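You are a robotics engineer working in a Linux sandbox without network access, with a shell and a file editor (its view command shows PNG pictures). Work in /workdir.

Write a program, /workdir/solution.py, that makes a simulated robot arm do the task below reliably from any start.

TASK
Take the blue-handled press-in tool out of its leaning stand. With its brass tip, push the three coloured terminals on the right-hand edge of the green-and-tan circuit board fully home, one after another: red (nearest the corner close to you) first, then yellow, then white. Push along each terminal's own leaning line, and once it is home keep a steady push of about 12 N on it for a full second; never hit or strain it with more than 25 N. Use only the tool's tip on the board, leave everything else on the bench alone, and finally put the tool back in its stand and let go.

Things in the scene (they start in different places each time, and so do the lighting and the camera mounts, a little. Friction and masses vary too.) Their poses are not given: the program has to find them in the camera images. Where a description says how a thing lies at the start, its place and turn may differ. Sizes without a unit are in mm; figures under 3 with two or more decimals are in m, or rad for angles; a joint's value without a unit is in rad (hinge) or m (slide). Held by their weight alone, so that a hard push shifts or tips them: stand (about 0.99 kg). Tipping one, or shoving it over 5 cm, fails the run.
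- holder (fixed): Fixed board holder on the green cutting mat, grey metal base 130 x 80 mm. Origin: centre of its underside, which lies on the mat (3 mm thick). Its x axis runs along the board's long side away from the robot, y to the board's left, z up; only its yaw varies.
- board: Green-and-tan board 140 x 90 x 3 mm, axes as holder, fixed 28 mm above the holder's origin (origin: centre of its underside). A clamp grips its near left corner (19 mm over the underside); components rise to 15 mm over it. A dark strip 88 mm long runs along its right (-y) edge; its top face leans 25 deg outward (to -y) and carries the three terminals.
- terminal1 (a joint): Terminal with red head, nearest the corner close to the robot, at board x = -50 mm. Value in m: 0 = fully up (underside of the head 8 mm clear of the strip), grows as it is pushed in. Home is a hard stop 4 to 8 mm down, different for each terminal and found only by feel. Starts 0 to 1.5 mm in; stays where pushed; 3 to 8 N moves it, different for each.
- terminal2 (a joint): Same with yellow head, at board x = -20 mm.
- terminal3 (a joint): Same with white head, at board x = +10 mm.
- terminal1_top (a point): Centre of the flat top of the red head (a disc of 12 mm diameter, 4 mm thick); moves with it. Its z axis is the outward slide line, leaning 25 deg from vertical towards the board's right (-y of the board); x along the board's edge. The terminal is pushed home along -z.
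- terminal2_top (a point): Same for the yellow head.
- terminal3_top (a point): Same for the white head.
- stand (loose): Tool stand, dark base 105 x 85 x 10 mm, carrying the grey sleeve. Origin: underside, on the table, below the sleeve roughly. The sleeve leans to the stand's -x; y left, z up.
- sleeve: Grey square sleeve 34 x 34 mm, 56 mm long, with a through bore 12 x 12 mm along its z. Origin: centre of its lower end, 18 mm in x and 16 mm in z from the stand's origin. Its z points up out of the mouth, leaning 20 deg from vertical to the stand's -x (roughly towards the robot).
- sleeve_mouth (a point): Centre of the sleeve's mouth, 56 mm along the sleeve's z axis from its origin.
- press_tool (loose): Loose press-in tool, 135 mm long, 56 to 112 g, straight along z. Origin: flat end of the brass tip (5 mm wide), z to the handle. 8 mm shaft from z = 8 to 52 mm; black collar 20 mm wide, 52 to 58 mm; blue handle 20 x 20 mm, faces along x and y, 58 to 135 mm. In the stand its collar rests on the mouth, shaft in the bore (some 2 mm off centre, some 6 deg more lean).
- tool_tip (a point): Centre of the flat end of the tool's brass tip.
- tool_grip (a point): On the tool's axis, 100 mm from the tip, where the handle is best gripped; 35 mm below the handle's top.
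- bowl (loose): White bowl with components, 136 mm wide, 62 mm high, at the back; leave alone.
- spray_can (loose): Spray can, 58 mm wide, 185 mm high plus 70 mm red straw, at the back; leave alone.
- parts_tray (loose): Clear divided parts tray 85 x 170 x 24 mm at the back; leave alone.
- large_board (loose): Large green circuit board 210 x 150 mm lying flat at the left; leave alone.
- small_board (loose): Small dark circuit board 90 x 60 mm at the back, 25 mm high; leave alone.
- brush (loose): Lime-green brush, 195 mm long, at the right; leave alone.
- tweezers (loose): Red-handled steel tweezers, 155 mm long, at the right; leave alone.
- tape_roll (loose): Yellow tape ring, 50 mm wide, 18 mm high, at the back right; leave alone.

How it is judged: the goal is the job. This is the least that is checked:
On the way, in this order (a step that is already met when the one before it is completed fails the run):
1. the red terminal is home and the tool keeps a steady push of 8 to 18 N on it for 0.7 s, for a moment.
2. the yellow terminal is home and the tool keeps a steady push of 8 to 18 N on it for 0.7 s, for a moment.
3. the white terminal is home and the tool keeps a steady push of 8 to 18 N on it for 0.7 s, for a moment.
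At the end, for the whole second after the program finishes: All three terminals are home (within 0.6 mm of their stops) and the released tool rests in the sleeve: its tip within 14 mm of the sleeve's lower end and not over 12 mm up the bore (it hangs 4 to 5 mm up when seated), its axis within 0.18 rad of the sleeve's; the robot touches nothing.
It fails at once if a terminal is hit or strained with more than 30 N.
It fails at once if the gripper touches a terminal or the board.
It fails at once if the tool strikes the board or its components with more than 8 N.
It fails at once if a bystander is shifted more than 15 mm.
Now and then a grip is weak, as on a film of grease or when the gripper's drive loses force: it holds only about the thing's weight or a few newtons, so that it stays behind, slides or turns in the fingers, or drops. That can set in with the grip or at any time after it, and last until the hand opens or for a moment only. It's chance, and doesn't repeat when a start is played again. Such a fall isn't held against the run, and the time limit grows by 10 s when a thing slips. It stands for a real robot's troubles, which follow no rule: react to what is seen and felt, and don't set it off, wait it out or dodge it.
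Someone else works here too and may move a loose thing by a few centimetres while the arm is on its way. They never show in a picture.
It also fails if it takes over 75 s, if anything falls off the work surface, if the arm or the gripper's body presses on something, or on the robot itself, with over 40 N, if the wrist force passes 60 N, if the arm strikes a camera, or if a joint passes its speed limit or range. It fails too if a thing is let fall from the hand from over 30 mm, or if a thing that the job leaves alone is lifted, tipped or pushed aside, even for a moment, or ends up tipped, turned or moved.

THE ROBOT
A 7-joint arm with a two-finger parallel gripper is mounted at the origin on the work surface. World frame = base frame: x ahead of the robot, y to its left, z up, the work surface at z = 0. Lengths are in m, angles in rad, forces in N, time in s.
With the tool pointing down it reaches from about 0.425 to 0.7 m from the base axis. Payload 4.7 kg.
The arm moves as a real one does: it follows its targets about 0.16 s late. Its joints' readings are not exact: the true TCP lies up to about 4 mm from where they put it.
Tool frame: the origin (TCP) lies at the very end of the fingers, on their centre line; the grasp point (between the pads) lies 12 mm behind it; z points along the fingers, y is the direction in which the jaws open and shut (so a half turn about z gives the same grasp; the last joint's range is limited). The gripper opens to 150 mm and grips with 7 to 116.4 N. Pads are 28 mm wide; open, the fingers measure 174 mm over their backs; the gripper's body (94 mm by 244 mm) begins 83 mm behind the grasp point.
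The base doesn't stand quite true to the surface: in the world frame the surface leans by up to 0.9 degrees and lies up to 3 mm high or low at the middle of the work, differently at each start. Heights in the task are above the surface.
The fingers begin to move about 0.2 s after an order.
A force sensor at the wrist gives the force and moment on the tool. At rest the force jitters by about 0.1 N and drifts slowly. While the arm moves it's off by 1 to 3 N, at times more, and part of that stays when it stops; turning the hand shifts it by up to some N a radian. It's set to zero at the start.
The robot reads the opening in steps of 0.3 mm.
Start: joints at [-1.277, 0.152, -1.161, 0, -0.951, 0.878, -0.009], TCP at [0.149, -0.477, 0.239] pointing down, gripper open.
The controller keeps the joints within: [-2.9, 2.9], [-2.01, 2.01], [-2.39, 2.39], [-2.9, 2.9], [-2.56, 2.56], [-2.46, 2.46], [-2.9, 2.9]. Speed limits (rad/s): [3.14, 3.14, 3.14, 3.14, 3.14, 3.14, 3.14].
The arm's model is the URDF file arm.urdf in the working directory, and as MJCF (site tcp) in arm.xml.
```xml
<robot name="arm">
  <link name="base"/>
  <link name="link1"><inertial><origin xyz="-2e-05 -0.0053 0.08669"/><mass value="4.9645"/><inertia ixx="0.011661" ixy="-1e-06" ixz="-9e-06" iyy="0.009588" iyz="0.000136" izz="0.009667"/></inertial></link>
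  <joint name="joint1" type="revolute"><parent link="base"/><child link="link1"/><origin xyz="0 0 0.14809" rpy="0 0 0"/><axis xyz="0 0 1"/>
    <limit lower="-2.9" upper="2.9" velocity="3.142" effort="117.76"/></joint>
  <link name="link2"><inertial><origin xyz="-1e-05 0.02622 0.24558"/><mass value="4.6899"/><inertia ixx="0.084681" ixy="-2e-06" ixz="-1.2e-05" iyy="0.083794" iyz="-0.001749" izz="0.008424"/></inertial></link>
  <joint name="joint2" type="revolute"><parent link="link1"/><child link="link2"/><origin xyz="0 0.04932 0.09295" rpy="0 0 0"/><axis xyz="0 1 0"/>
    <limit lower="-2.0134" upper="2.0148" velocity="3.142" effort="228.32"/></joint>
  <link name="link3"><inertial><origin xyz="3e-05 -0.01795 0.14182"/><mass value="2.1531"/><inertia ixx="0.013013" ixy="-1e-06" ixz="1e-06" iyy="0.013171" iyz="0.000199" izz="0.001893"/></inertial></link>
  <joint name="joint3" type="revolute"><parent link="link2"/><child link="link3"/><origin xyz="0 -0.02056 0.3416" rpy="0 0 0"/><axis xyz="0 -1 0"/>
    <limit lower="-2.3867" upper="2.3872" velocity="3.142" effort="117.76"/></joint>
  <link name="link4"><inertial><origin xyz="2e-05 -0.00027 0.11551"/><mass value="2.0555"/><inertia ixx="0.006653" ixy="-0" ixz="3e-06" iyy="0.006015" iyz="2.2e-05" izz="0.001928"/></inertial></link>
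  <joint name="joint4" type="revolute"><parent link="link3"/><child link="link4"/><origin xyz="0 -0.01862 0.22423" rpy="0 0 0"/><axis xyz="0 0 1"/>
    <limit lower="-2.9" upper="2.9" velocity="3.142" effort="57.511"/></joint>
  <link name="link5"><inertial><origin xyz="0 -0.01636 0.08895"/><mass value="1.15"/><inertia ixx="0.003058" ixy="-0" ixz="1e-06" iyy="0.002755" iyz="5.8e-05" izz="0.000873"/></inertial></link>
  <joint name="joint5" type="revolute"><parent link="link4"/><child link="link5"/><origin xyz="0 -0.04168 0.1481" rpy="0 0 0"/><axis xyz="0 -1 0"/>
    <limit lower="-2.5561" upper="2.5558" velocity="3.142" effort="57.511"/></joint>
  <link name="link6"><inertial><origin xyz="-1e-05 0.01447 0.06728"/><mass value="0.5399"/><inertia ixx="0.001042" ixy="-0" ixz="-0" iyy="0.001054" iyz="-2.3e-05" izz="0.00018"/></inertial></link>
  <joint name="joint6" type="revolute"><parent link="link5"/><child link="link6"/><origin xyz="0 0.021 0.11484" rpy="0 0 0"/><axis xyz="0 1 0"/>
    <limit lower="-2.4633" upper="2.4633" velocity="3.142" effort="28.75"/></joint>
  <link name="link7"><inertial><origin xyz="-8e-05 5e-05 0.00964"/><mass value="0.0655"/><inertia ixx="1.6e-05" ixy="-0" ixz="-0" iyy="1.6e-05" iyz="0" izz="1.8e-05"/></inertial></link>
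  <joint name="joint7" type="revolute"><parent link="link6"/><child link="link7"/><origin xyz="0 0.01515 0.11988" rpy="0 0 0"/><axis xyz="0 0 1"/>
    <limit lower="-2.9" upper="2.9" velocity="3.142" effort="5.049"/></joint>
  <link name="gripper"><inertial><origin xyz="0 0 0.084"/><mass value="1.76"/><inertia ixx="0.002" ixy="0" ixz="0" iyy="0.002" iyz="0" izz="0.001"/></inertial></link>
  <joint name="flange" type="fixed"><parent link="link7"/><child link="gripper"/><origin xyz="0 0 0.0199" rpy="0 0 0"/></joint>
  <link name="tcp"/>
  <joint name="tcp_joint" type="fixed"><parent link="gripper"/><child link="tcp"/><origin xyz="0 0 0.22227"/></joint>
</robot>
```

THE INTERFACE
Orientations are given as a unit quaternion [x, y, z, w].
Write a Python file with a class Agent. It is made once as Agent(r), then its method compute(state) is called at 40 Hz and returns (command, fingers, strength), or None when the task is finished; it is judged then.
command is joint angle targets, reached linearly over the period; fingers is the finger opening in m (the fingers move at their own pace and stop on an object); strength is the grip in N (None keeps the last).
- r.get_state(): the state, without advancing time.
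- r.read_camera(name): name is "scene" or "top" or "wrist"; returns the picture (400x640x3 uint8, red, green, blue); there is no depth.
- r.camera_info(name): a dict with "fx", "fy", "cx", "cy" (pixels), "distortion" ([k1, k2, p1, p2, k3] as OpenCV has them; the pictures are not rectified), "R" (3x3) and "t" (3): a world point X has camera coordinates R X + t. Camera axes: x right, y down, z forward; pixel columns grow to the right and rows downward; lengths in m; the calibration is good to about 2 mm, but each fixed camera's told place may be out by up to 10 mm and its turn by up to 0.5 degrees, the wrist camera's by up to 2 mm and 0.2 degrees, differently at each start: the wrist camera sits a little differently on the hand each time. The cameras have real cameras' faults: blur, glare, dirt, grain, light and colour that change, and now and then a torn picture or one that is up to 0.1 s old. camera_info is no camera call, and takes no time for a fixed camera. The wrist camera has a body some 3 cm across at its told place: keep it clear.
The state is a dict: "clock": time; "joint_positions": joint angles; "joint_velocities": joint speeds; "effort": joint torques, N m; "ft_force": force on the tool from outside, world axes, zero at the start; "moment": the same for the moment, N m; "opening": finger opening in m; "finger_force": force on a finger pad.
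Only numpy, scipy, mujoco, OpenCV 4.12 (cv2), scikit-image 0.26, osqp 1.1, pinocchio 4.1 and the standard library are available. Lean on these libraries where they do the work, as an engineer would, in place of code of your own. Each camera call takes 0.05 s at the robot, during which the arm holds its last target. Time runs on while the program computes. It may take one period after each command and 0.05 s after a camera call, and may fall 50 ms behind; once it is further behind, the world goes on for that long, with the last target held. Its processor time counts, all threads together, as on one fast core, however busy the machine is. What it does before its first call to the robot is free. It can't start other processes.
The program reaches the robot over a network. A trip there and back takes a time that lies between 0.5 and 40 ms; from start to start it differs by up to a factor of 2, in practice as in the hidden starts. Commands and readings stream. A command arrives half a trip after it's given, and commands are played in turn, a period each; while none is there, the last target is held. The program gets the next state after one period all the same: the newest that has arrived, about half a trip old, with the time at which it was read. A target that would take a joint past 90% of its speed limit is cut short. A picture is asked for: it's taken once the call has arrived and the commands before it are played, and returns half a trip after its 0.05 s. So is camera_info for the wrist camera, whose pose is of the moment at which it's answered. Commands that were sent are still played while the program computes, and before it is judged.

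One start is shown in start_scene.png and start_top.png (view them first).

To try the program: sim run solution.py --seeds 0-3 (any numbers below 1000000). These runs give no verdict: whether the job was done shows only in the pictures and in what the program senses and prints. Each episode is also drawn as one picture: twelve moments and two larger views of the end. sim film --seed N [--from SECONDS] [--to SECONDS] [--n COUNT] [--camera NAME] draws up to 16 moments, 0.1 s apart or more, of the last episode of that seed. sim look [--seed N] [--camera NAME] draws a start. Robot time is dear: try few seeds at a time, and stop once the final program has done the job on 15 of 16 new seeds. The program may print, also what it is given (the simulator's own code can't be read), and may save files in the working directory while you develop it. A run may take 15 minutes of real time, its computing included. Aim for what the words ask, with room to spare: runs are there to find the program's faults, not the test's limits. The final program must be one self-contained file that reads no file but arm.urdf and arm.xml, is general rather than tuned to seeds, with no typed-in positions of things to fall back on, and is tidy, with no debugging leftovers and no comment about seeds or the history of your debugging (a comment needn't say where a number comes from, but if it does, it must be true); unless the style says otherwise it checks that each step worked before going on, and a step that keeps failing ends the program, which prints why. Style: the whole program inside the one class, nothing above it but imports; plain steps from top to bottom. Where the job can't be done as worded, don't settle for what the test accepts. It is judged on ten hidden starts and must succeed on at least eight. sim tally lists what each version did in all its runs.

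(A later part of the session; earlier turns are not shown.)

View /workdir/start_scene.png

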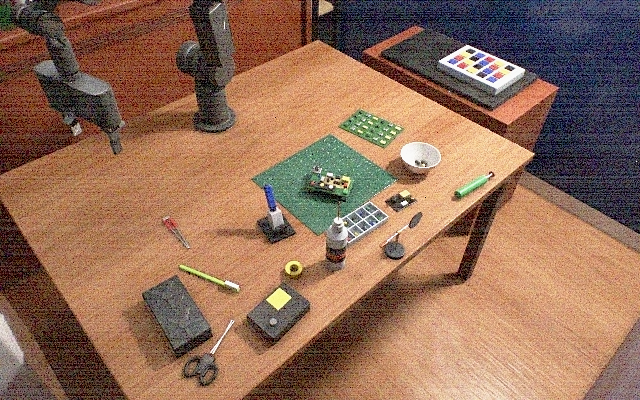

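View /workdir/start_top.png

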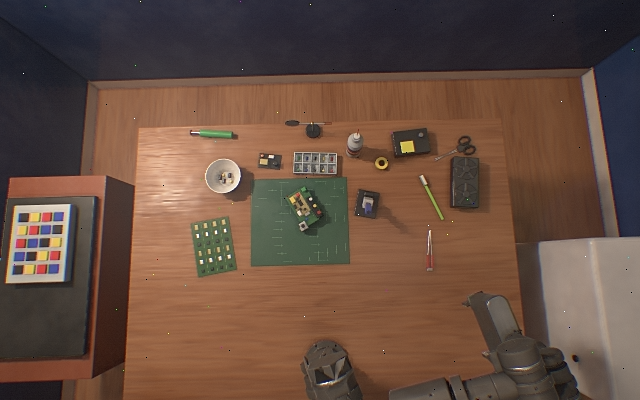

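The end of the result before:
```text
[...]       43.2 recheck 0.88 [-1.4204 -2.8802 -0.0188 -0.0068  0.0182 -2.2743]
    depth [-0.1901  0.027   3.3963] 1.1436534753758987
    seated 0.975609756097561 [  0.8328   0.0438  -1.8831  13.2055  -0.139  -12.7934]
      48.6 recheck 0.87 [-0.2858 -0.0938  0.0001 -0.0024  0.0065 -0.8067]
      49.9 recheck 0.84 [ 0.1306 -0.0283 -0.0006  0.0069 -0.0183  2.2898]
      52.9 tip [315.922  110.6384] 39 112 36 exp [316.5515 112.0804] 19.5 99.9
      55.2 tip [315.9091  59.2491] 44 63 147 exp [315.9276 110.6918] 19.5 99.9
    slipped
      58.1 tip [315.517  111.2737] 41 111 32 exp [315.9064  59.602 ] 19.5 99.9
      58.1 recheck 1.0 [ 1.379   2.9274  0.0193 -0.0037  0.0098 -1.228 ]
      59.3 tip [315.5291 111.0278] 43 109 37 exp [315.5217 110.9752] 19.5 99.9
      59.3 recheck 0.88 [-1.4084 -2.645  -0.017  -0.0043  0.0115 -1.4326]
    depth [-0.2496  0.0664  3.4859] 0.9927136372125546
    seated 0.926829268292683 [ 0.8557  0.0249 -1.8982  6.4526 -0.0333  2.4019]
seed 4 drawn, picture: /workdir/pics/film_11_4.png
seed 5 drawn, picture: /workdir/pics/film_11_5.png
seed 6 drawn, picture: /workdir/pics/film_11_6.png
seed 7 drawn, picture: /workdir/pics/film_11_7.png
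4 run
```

```bash
cd /workdir; sed -i "s/,raw=getattr(self,'raw',None)//" dev/hook.py; ls -la dev/*.pkl; python dev/sheet.py 69899 c; python dev/tr.py 69899 3 press1;python dev/jr.py 69899 4 press1
```

View /workdir/z.png

```text
-rw-r--r-- 1 agent agent 11062574 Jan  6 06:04 dev/data_p1_00831800.pkl
-rw-r--r-- 1 agent agent 11062574 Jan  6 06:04 dev/data_p1_03236705.pkl
-rw-r--r-- 1 agent agent 11062574 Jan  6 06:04 dev/data_p1_03756419.pkl
-rw-r--r-- 1 agent agent 56319039 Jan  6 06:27 dev/run_08813.pkl
-rw-r--r-- 1 agent agent 67108864 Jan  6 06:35 dev/run_60118.pkl
-rw-r--r-- 1 agent agent 67108864 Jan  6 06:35 dev/run_66960.pkl
-rw-r--r-- 1 agent agent 53028887 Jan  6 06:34 dev/run_69899.pkl
-rw-r--r-- 1 agent agent 67108864 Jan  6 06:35 dev/run_77927.pkl
-rw-r--r-- 1 agent agent 56361021 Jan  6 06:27 dev/run_91113.pkl
press1
21.09 cmd [0. 0. 0.] at [ 0.45  1.53 -0.11] F [-0.02 -0.04  0.2 ] 19.5 100.0 press1
21.32 cmd [0. 0. 0.] at [ 0.36  0.96 -0.16] F [0.08 0.11 0.02] 19.5 100.0 press1
21.40 cmd [ 0.11  0.03 -0.7 ] at [ 0.37  0.93 -0.16] F [0.03 0.21 0.15] 19.5 100.0 press1
21.48 cmd [ 0.09  0.03 -2.8 ] at [ 0.32  0.92 -0.18] F [-0.17  0.41  0.17] 19.5 100.0 press1
21.55 cmd [ 0.06  0.03 -4.9 ] at [ 0.33  0.73 -0.18] F [-0.04  0.17  0.14] 19.5 100.0 press1
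21.62 cmd [ 0.04  0.03 -7.  ] at [ 0.19 -0.43 -0.19] F [-0.05  0.47  0.02] 19.5 100.0 press1
21.70 cmd [ 0.02  0.03 -9.1 ] at [ 0.17 -2.54 -0.19] F [0.41 0.28 0.65] 19.5 100.0 press1
21.77 cmd [ -0.01   0.03 -11.12] at [ 0.4  -3.45 -2.06] F [ 0.29 -0.25  0.82] 19.5 100.0 press1
21.85 cmd [ -0.02   0.03 -12.65] at [ 0.34 -1.96 -5.64] F [0.21 0.17 0.1 ] 19.5 100.0 press1
21.93 cmd [ -0.03   0.03 -13.76] at [ 0.42 -1.22 -8.71] F [ 0.57  0.15 -0.35] 19.5 100.0 press1
22.00 cmd [ -0.04   0.03 -14.57] at [  0.54  -0.89 -11.09] F [ 0.3   0.   -0.63] 19.5 100.0 press1
22.07 cmd [ -0.05   0.03 -15.19] at [  0.65  -0.6  -12.9 ] F [ 0.24  0.49 -0.4 ] 19.5 100.0 press1
22.15 cmd [ -0.06   0.03 -15.79] at [  0.74  -0.46 -14.18] F [-0.15  0.58  0.18] 19.5 100.0 press1
22.23 cmd [ -0.06   0.03 -16.39] at [  0.81  -0.38 -15.14] F [0.05 0.38 0.04] 19.5 100.0 press1
22.30 cmd [ -0.07   0.03 -16.99] at [  0.85  -0.32 -15.95] F [ 0.25  0.35 -0.11] 19.5 100.0 press1
22.38 cmd [ -0.08   0.03 -17.59] at [  0.88  -0.26 -16.69] F [-0.16  0.48  0.01] 19.5 100.0 press1
22.45 cmd [ -0.08   0.03 -18.19] at [  0.54  -0.17 -17.1 ] F [ 0.02  0.46 -0.22] 19.5 100.0 press1
22.52 cmd [ -0.09   0.03 -18.79] at [  0.26  -0.11 -17.53] F [ 0.2   0.44 -0.21] 19.5 100.0 press1
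22.60 cmd [ -0.1    0.03 -19.39] at [  0.18  -0.08 -18.09] F [ 0.3   0.45 -0.14] 19.5 100.0 press1
22.68 cmd [ -0.1    0.03 -19.99] at [ -0.08  -0.18 -18.14] F [0.66 0.44 1.81] 19.5 100.0 press1
22.75 cmd [ -0.09   0.08 -20.57] at [ -0.22  -0.21 -18.2 ] F [0.85 0.37 3.55] 19.5 100.0 press1
22.82 cmd [ -0.04   0.14 -21.06] at [ -0.4   -0.22 -18.28] F [1.75 0.76 6.  ] 19.5 100.0 press1
22.90 cmd [  0.09   0.21 -21.39] at [ -0.87  -0.31 -18.35] F [2.37 0.61 6.92] 19.5 100.0 press1
22.98 cmd [  0.39   0.28 -21.62] at [ -1.71  -0.31 -18.42] F [ 1.94 -0.02  6.31] 19.5 100.0 press1
23.05 cmd [  0.92   0.33 -21.76] at [ -2.81  -0.09 -18.41] F [1.64 0.25 5.87] 19.5 100.0 press1
23.12 cmd [  1.71   0.31 -21.85] at [ -3.99   0.17 -18.36] F [1.04 0.07 4.27] 19.5 100.0 press1
23.20 cmd [  2.68   0.26 -21.91] at [ -4.29   0.28 -18.5 ] F [-1.32  1.26  6.67] 19.5 100.0 press1
23.27 cmd [  3.46   0.22 -21.97] at [ -3.18   0.04 -18.82] F [-1.87  0.86  7.23] 19.5 100.0 press1
23.35 cmd [  3.9    0.29 -22.13] at [ -1.45  -0.42 -19.76] F [-1.5   1.07  6.67] 19.5 100.0 press1
23.43 cmd [  3.96   0.46 -22.41] at [  0.08  -0.93 -20.42] F [-1.46  1.16  6.64] 19.5 100.0 press1
23.50 cmd [  3.74   0.74 -22.6 ] at [  1.24  -1.28 -21.02] F [-1.26  1.11  6.47] 19.5 100.0 press1
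23.57 cmd [  3.33   1.05 -22.7 ] at [  1.82  -1.36 -21.63] F [-1.3   0.35  7.27] 19.5 100.0 press1
23.65 cmd [  2.91   1.37 -22.76] at [  1.74  -1.36 -21.73] F [-0.74  0.64  9.59] 19.5 100.0 press1
23.73 cmd [  2.52   1.69 -22.78] at [  1.52  -1.37 -21.78] F [ 0.4   0.76 11.21] 19.5 100.0 press1
23.80 cmd [  2.19   2.01 -22.77] at [  1.31  -1.37 -21.82] F [ 1.82  0.59 12.79] 19.5 100.0 press1
23.88 cmd [  1.89   2.32 -22.74] at [  1.2   -1.35 -21.82] F [ 2.24  0.62 12.81] 19.5 100.0 press1
23.95 cmd [  1.59   2.64 -22.7 ] at [  1.21  -1.38 -21.84] F [ 2.22  0.57 13.23] 19.5 100.0 press1
24.02 cmd [  1.29   2.96 -22.66] at [  1.19  -1.39 -21.83] F [ 2.23  0.38 13.48] 19.5 100.0 press1
24.10 cmd [  1.     3.27 -22.61] at [  1.15  -1.38 -21.84] F [ 2.43  0.49 13.78] 19.5 100.0 press1
24.18 cmd [  0.72   3.59 -22.55] at [  1.13  -1.37 -21.84] F [ 2.64  0.57 14.05] 19.5 100.0 press1
24.25 cmd [  0.44   3.9  -22.48] at [  1.11  -1.36 -21.86] F [ 2.65  0.58 14.05] 19.5 100.0 press1
24.32 cmd [  0.17   4.21 -22.42] at [  1.05  -1.34 -21.85] F [ 3.12  0.43 14.  ] 19.5 100.0 press1
24.40 cmd [ -0.08   4.53 -22.35] at [  0.97  -1.36 -21.86] F [ 3.43  0.3  14.25] 19.5 100.0 press1
24.48 cmd [ -0.31   4.84 -22.27] at [  0.92  -1.33 -21.88] F [ 3.63  0.74 14.44] 19.5 100.0 press1
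24.55 cmd [ -0.55   5.14 -22.19] at [  0.93  -1.31 -21.86] F [ 3.72  0.14 14.35] 19.5 100.0 press1
24.62 cmd [ -0.78   5.45 -22.11] at [  0.86  -1.33 -21.86] F [ 4.3   0.13 14.09] 19.5 100.0 press1
24.70 cmd [ -0.94   5.76 -22.03] at [  0.49  -1.32 -21.88] F [ 3.34  0.38 14.25] 19.5 100.0 press1
24.77 cmd [ -1.05   6.07 -21.96] at [  0.3   -1.29 -21.85] F [ 2.81  0.36 13.51] 19.5 100.0 press1
24.85 cmd [ -1.1    6.36 -21.9 ] at [  0.09  -1.25 -21.81] F [ 3.05 -0.29 12.86] 19.5 100.0 press1
24.93 cmd [ -1.13   6.63 -21.86] at [ -0.05  -1.1  -21.84] F [ 2.31 -0.61 12.74] 19.5 100.0 press1
25.00 cmd [ -1.12   6.88 -21.84] at [ -0.18  -1.06 -21.81] F [ 2.31 -0.94 12.25] 19.5 100.0 press1
25.07 cmd [ -1.11   7.12 -21.84] at [ -0.21  -1.01 -21.79] F [ 2.71 -1.5  12.07] 19.5 100.0 press1
25.15 cmd [ -1.09   7.34 -21.86] at [ -0.27  -0.85 -21.81] F [ 2.02 -1.44 11.83] 19.5 100.0 press1
25.23 cmd [ -1.05   7.53 -21.88] at [ -0.28  -0.81 -21.78] F [ 1.97 -1.83 11.57] 19.5 100.0 press1
25.30 cmd [ -1.02   7.72 -21.92] at [ -0.28  -0.76 -21.79] F [ 1.89 -1.95 11.44] 19.5 100.0 press1
25.38 cmd [ -0.99   7.89 -21.95] at [ -0.28  -0.64 -21.78] F [ 1.68 -1.66 11.57] 19.5 100.0 press1
25.45 cmd [ -0.95   8.02 -22.  ] at [ -0.24  -0.55 -21.8 ] F [ 1.42 -2.49 11.14] 19.5 100.0 press1
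25.52 cmd [ -0.92   8.13 -22.06] at [ -0.3   -0.33 -21.81] F [ 0.8  -2.4  11.13] 19.5 100.0 press1
25.60 cmd [ -0.88   8.2  -22.12] at [ -0.29  -0.18 -21.82] F [ 0.74 -2.03 11.43] 19.5 100.0 press1
25.68 cmd [ -0.84   8.24 -22.18] at [ -0.27  -0.13 -21.81] F [ 0.64 -2.6  11.14] 19.5 100.0 press1
25.75 cmd [ -0.8    8.29 -22.23] at [ -0.3   -0.18 -21.82] F [ 0.82 -2.28 11.55] 19.5 100.0 press1
25.82 cmd [ -0.76   8.33 -22.26] at [ -0.31  -0.15 -21.83] F [ 0.57 -2.39 11.55] 19.5 100.0 press1
25.90 cmd [ -0.72   8.37 -22.3 ] at [ -0.29  -0.17 -21.81] F [ 0.81 -2.4  11.54] 19.5 100.0 press1
25.98 cmd [ -0.68   8.41 -22.33] at [ -0.29  -0.15 -21.81] F [ 0.66 -2.45 11.73] 19.5 100.0 press1
26.05 cmd [ -0.65   8.46 -22.36] at [ -0.29  -0.14 -21.83] F [ 0.64 -2.4  11.64] 19.5 100.0 press1
press1 [ 0.4  0.1 -1.6 -0.3 -0.5  0.9 -1.7] grav [  0.0 -28.4  25.8  -2.8   2.9  -0.1  -0.0]
21.09 cmd [ 0.0  0.0  0.0  0.0  0.0  0.0  0.0] err [ 0.2 -1.3 -0.8  0.3 -1.1  2.1  0.1] eff [-4.4 11.6 10.6  2.9  2.4  1.1 -0.2] 0.0
21.35 cmd [ 0.0  0.0  0.0  0.0  0.0  0.0  0.0] err [ 0.1 -0.3 -0.1  0.4 -0.2  2.2  0.1] eff [-4.7 11.9 10.6  2.6  2.4  0.2 -0.2] 0.3
21.45 cmd [ 2.3  0.1 -4.1 -0.6  0.7 -2.5  3.6] err [-2.1 -0.2  4.1  0.9 -0.8  4.7 -3.6] eff [-4.3 11.8 10.3  2.4  2.5 -0.2 -0.1] 0.4
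21.55 cmd [ 4.6  0.6 -9.3 -0.8  1.9 -5.9  7.7] err [-4.4 -0.6  9.2  1.2 -1.6  8.1 -7.7] eff [ 0.0 11.9  3.8  2.0  2.5 -1.3  0.2] 0.2
21.65 cmd [  6.9   1.1 -14.4  -1.1   3.1  -9.3  11.8] err [-6.7 -0.8 14.3  1.5 -2.0  8.4 -7.9] eff [ 3.9 11.8 -6.8  1.5  2.5 -1.2  0.2] 0.4
21.75 cmd [  9.2   1.7 -19.5  -1.4   4.2 -12.7  15.9] err [-7.3 -1.3 17.6  1.7 -1.5  7.1 -7.8] eff [  3.8  13.1 -11.0   0.9   2.0  -1.1   0.2] 1.5
21.85 cmd [ 11.0   2.2 -23.4  -1.6   5.1 -15.3  19.0] err [-6.1 -0.9 13.6  1.9 -1.9  6.4 -6.7] eff [ 3.8 11.6 -9.4  0.2  2.6 -1.3  0.2] 0.3
21.95 cmd [ 12.2   2.5 -25.9  -1.7   5.7 -17.0  21.1] err [-4.2 -0.6  9.2  2.1 -1.5  4.6 -5.0] eff [ 3.7 11.6 -9.4 -0.5  2.4 -1.2  0.2] 0.8
22.05 cmd [ 12.9   2.7 -27.6  -1.8   6.1 -18.2  22.5] err [-2.7 -0.4  5.9  2.2 -1.0  3.1 -3.5] eff [ 3.7 11.7 -9.4 -1.2  2.5 -1.2  0.2] 0.6
22.15 cmd [ 13.6   2.9 -29.0  -1.9   6.5 -19.1  23.7] err [-1.7 -0.3  4.1  2.3 -0.7  2.3 -2.6] eff [ 3.7 11.7 -9.5 -2.0  2.4 -1.2  0.2] 0.6
22.25 cmd [ 14.3   3.1 -30.5  -2.0   6.8 -20.1  24.8] err [-1.4 -0.4  3.3  2.4 -0.6  1.9 -2.3] eff [ 3.8 11.9 -9.6 -2.8  2.4 -1.2  0.2] 0.3
22.35 cmd [ 14.9   3.3 -31.9  -2.0   7.2 -21.1  26.0] err [-1.2 -0.4  2.9  2.4 -0.6  1.8 -2.1] eff [ 3.7 11.8 -9.6 -3.6  2.4 -1.2  0.2] 0.7
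22.45 cmd [ 15.6   3.5 -33.3  -2.1   7.5 -22.0  27.2] err [-1.1 -0.4  2.7  1.6 -0.6  1.8 -2.1] eff [ 3.8 11.8 -9.6 -3.2  2.5 -1.2  0.2] 0.7
22.55 cmd [ 16.3   3.7 -34.7  -2.2   7.9 -23.0  28.4] err [-1.1 -0.4  2.6  0.9 -0.6  1.7 -2.1] eff [ 3.8 11.9 -9.6 -3.2  2.5 -1.2  0.2] 0.7
22.65 cmd [ 16.9   3.9 -36.1  -2.3   8.2 -23.9  29.5] err [-1.2 -0.6  2.8  0.2 -0.5  1.8 -2.4] eff [  4.1  12.6 -10.2  -2.8   2.4  -1.3   0.2] 0.9
22.75 cmd [ 17.6   4.0 -37.6  -2.4   8.5 -24.9  30.7] err [-1.4 -0.7  3.6 -0.6 -0.2  1.7 -8.3] eff [  4.3  13.7 -11.1  -2.1   2.1  -1.2   0.2] 3.5
22.85 cmd [ 18.3   3.9 -38.9  -2.4   8.7 -25.6  31.7] err [ -1.9  -0.9   3.9  -1.2   0.1   1.7 -10.2] eff [  4.3  14.8 -12.1  -1.6   2.0  -1.3   0.2] 6.7
22.95 cmd [ 19.1   3.5 -39.7  -2.5   8.6 -25.8  32.6] err [-4.2 -0.5  3.5 -1.4  0.7  0.6 -9.3] eff [  4.3  14.4 -12.2  -1.6   1.7  -1.1   0.2] 6.6
23.05 cmd [ 20.4   3.0 -40.0  -2.5   8.3 -25.5  33.8] err [-8.4  0.1  2.6 -1.3  1.3 -1.3 -9.3] eff [  4.2  13.2 -11.9  -1.6   1.6  -1.1   0.2] 5.9
23.15 cmd [ 22.6   2.4 -39.7  -2.4   7.6 -24.6  35.6] err [-13.7   0.8   1.1  -1.2   1.9  -3.5  -7.1] eff [  4.6  11.7 -11.5  -1.4   1.2  -0.8   0.2] 4.0
23.25 cmd [ 25.0   1.9 -39.2  -2.4   6.9 -23.5  37.4] err [-12.9   1.2   0.3  -3.0   2.6  -3.9  -8.9] eff [  6.7   9.7 -11.9   0.2   0.4  -0.2   0.3] 7.4
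23.35 cmd [ 26.3   1.3 -39.4  -2.4   6.5 -23.1  38.7] err [-9.1  1.8  0.3 -2.9  2.9 -3.6 -6.3] eff [  6.1   7.2 -11.6   1.1  -0.7   0.7   0.3] 6.7
23.45 cmd [ 26.6   0.7 -40.7  -2.4   6.6 -23.6  39.1] err [-4.9  2.5  1.7 -2.9  2.9 -2.5 -4.1] eff [  6.0   4.0 -12.3   2.1  -1.8   1.3   0.2] 6.8
23.55 cmd [ 25.8  -0.1 -42.4  -2.5   6.8 -24.5  38.7] err [-1.2  3.1  3.0 -2.9  2.8 -1.0 -1.6] eff [  5.9   0.2 -12.3   2.9  -2.7   1.2   0.2] 7.4
23.65 cmd [ 24.7  -0.9 -43.9  -2.5   7.0 -25.4  37.9] err [ 0.7  3.8  3.6 -3.3  2.7 -0.9 -0.6] eff [  6.2  -2.5 -13.0   2.9  -2.6   1.0   0.2] 9.4
23.75 cmd [ 23.7  -1.8 -45.4  -2.5   7.1 -26.1  37.1] err [ 1.8  4.6  4.4 -3.9  2.7 -0.9  0.2] eff [  4.4  -5.1 -13.9   2.8  -2.5   0.7   0.1] 11.5
23.85 cmd [ 22.8  -2.7 -46.7  -2.5   7.2 -26.7  36.4] err [ 2.7  5.2  4.9 -4.4  2.6 -1.1  0.9] eff [  2.5  -5.1 -14.6   2.8  -2.3   0.3  -0.0] 13.4
23.95 cmd [ 21.9  -3.7 -47.9  -2.5   7.3 -27.2  35.6] err [ 3.6  5.0  5.0 -4.4  2.6 -1.5  1.7] eff [  1.1  -4.4 -14.7   2.8  -2.3   0.1  -0.2] 13.2
24.05 cmd [ 21.0  -4.6 -49.2  -2.5   7.3 -27.7  34.9] err [ 4.5  5.0  5.1 -4.5  2.5 -2.0  1.7] eff [ -0.5  -4.3 -14.9   2.8  -2.2  -0.2  -0.1] 13.6
24.15 cmd [ 20.1  -5.6 -50.3  -2.5   7.4 -28.2  34.1] err [ 5.4  4.9  5.1 -4.6  2.5 -2.6  1.8] eff [ -2.0  -4.1 -15.0   2.9  -2.1  -0.4  -0.1] 13.9
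24.25 cmd [ 19.2  -6.5 -51.5  -2.6   7.4 -28.7  33.3] err [ 6.3  4.8  5.2 -4.7  2.5 -3.2  1.7] eff [ -3.5  -4.0 -15.1   2.8  -2.0  -0.6  -0.2] 14.1
24.35 cmd [ 18.3  -7.5 -52.7  -2.6   7.4 -29.1  32.6] err [ 6.8  4.8  5.2 -4.5  2.5 -3.9  1.8] eff [ -3.0  -3.9 -15.1   2.8  -2.1  -0.8  -0.1] 14.2
24.45 cmd [ 17.5  -8.5 -53.8  -2.6   7.4 -29.5  31.9] err [ 6.9  4.8  5.3 -3.9  2.6 -4.7  1.7] eff [ -3.1  -3.6 -15.3   2.9  -2.1  -1.0  -0.2] 14.5
24.55 cmd [ 16.7  -9.5 -54.9  -2.5   7.4 -29.9  31.1] err [ 6.9  4.7  5.4 -3.2  2.7 -4.9  2.8] eff [ -3.1  -3.5 -15.5   2.8  -2.1  -1.2  -0.2] 14.6
24.65 cmd [ 15.9 -10.5 -55.9  -2.5   7.3 -30.3  30.4] err [ 6.9  4.6  5.3 -3.0  2.7 -4.9 10.5] eff [ -3.2  -3.6 -15.2   2.8  -2.1  -0.9  -0.2] 14.6
24.75 cmd [ 15.4 -11.5 -57.0  -2.5   7.2 -30.5  29.9] err [ 6.7  4.8  5.2 -2.8  2.8 -5.5 13.2] eff [ -3.3  -3.7 -15.3   2.8  -2.1  -0.9  -0.2] 14.3
24.85 cmd [ 15.0 -12.6 -58.0  -2.5   7.1 -30.7  29.6] err [ 6.3  5.0  5.0 -2.8  3.0 -6.3 14.2] eff [ -3.2  -4.2 -15.2   2.8  -2.1  -0.7  -0.3] 13.0
24.95 cmd [ 14.9 -13.6 -58.9  -2.5   6.9 -30.9  29.4] err [ 6.0  5.1  4.7 -2.8  3.2 -6.9 14.2] eff [ -3.0  -4.8 -14.9   2.9  -2.3  -0.6  -0.3] 12.5
25.05 cmd [ 14.8 -14.5 -59.8  -2.5   6.8 -31.0  29.3] err [ 5.8  5.1  4.6 -2.8  3.5 -7.4 14.3] eff [ -3.2  -4.8 -15.0   2.8  -2.4  -0.4  -0.3] 12.1
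25.15 cmd [ 14.8 -15.4 -60.6  -2.5   6.6 -31.1  29.3] err [ 5.7  5.1  4.5 -2.8  3.6 -7.8 14.2] eff [ -3.2  -5.0 -14.8   2.8  -2.5  -0.3  -0.3] 11.9
25.25 cmd [ 14.8 -16.1 -61.4  -2.5   6.5 -31.3  29.3] err [ 5.5  5.0  4.4 -2.8  3.8 -8.2 14.2] eff [ -3.2  -5.1 -14.9   2.8  -2.6  -0.2  -0.4] 11.5
25.35 cmd [ 14.9 -16.8 -62.1  -2.5   6.4 -31.4  29.4] err [ 5.5  4.9  4.3 -2.8  4.0 -8.5 14.2] eff [ -3.2  -5.2 -15.0   2.8  -2.7  -0.0  -0.4] 11.4
25.45 cmd [ 14.9 -17.3 -62.7  -2.5   6.3 -31.5  29.5] err [ 5.4  4.7  4.2 -2.8  4.1 -8.5 14.1] eff [ -3.0  -5.3 -15.0   2.8  -2.8  -0.2  -0.4] 11.3
25.55 cmd [ 15.1 -17.7 -63.2  -2.5   6.3 -31.6  29.6] err [ 5.2  4.5  4.0 -2.9  4.2 -8.5 14.0] eff [ -2.9  -5.3 -14.9   2.9  -2.9  -0.2  -0.4] 11.2
25.65 cmd [ 15.2 -17.9 -63.5  -2.5   6.2 -31.7  29.8] err [ 5.1  4.2  3.7 -2.9  4.2 -8.4 13.8] eff [ -2.7  -5.3 -15.0   2.8  -3.0  -0.2  -0.3] 11.3
25.75 cmd [ 15.3 -18.1 -63.8  -2.5   6.2 -31.8  30.0] err [ 4.9  4.0  3.6 -2.9  4.2 -8.8 13.6] eff [ -2.5  -5.2 -15.0   2.8  -3.0  -0.0  -0.3] 11.6
25.85 cmd [ 15.5 -18.3 -64.0  -2.6   6.2 -31.8  30.1] err [ 4.8  4.0  3.5 -2.9  4.2 -9.0 13.5] eff [ -2.2  -5.1 -15.0   2.8  -3.0  -0.0  -0.2] 11.5
25.95 cmd [ 15.6 -18.5 -64.2  -2.6   6.1 -31.9  30.2] err [ 4.7  3.9  3.5 -2.9  4.3 -9.1 13.4] eff [ -1.9  -5.1 -15.1   2.8  -3.0   0.0  -0.2] 11.6
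26.05 cmd [ 15.7 -18.6 -64.4  -2.6   6.1 -31.9  30.3] err [ 4.6  3.9  3.5 -2.9  4.4 -9.2 13.3] eff [ -1.8  -5.0 -15.1   2.8  -3.1   0.1  -0.2] 11.7
```

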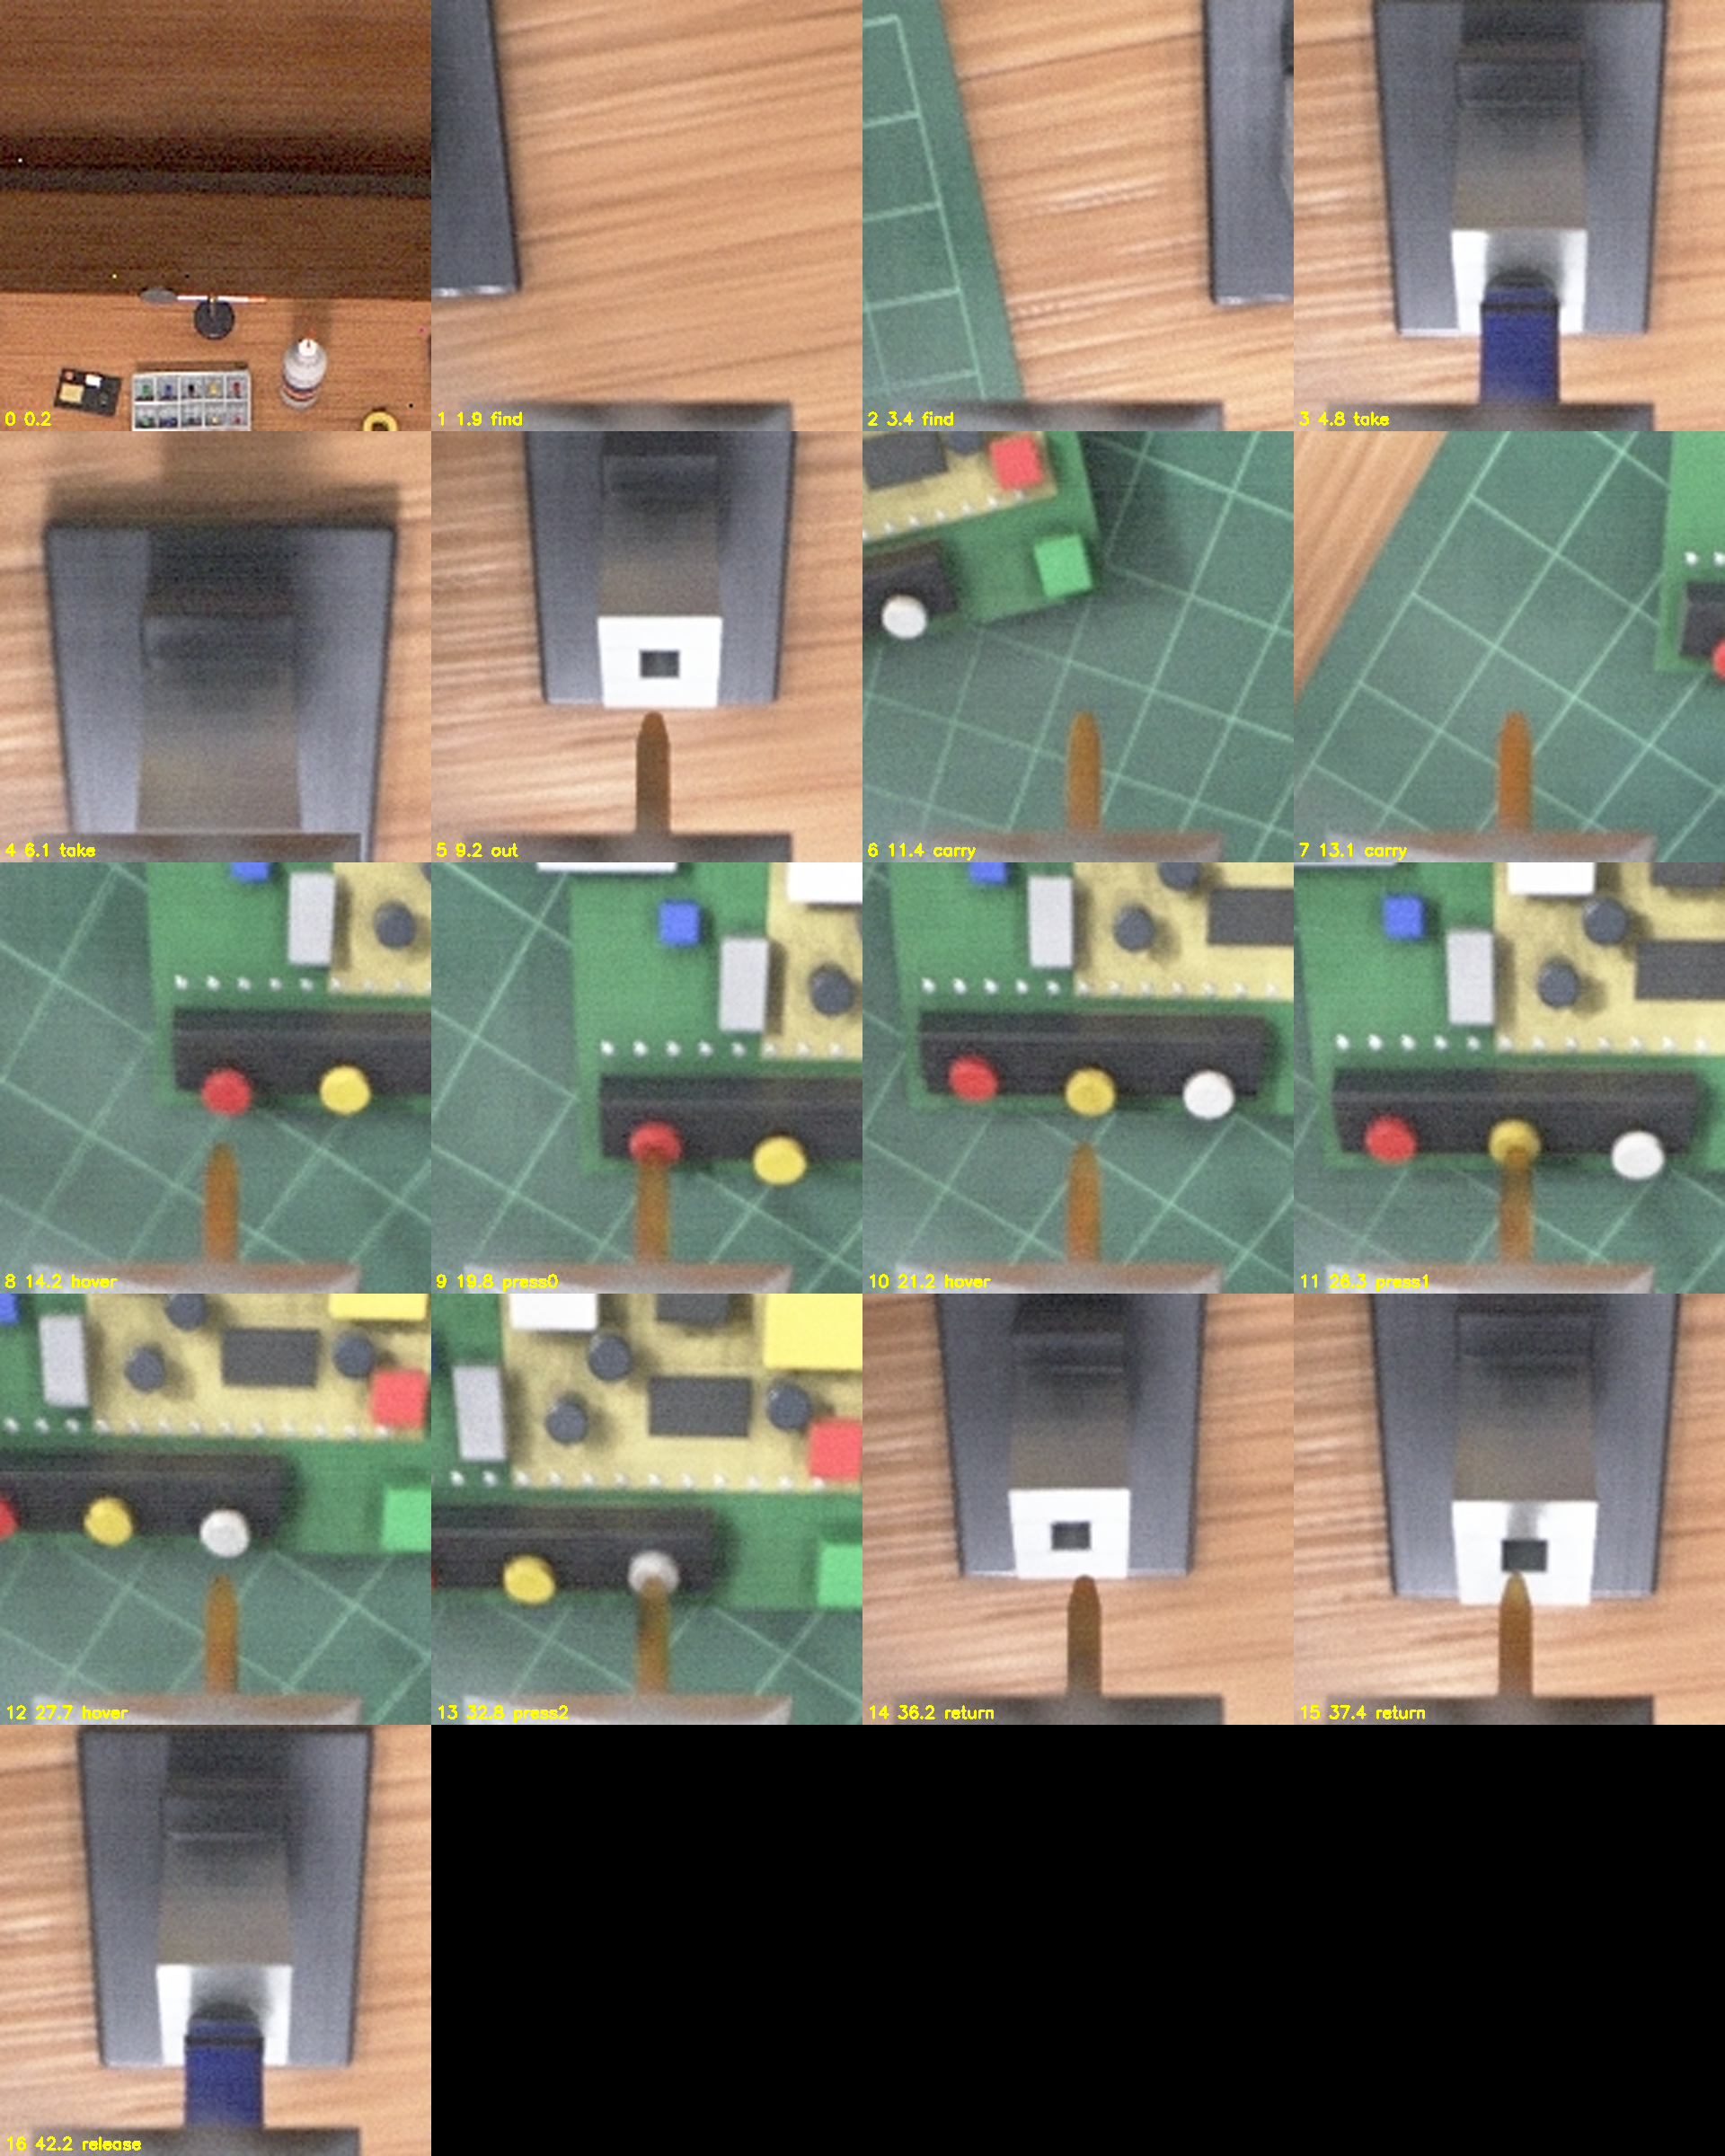

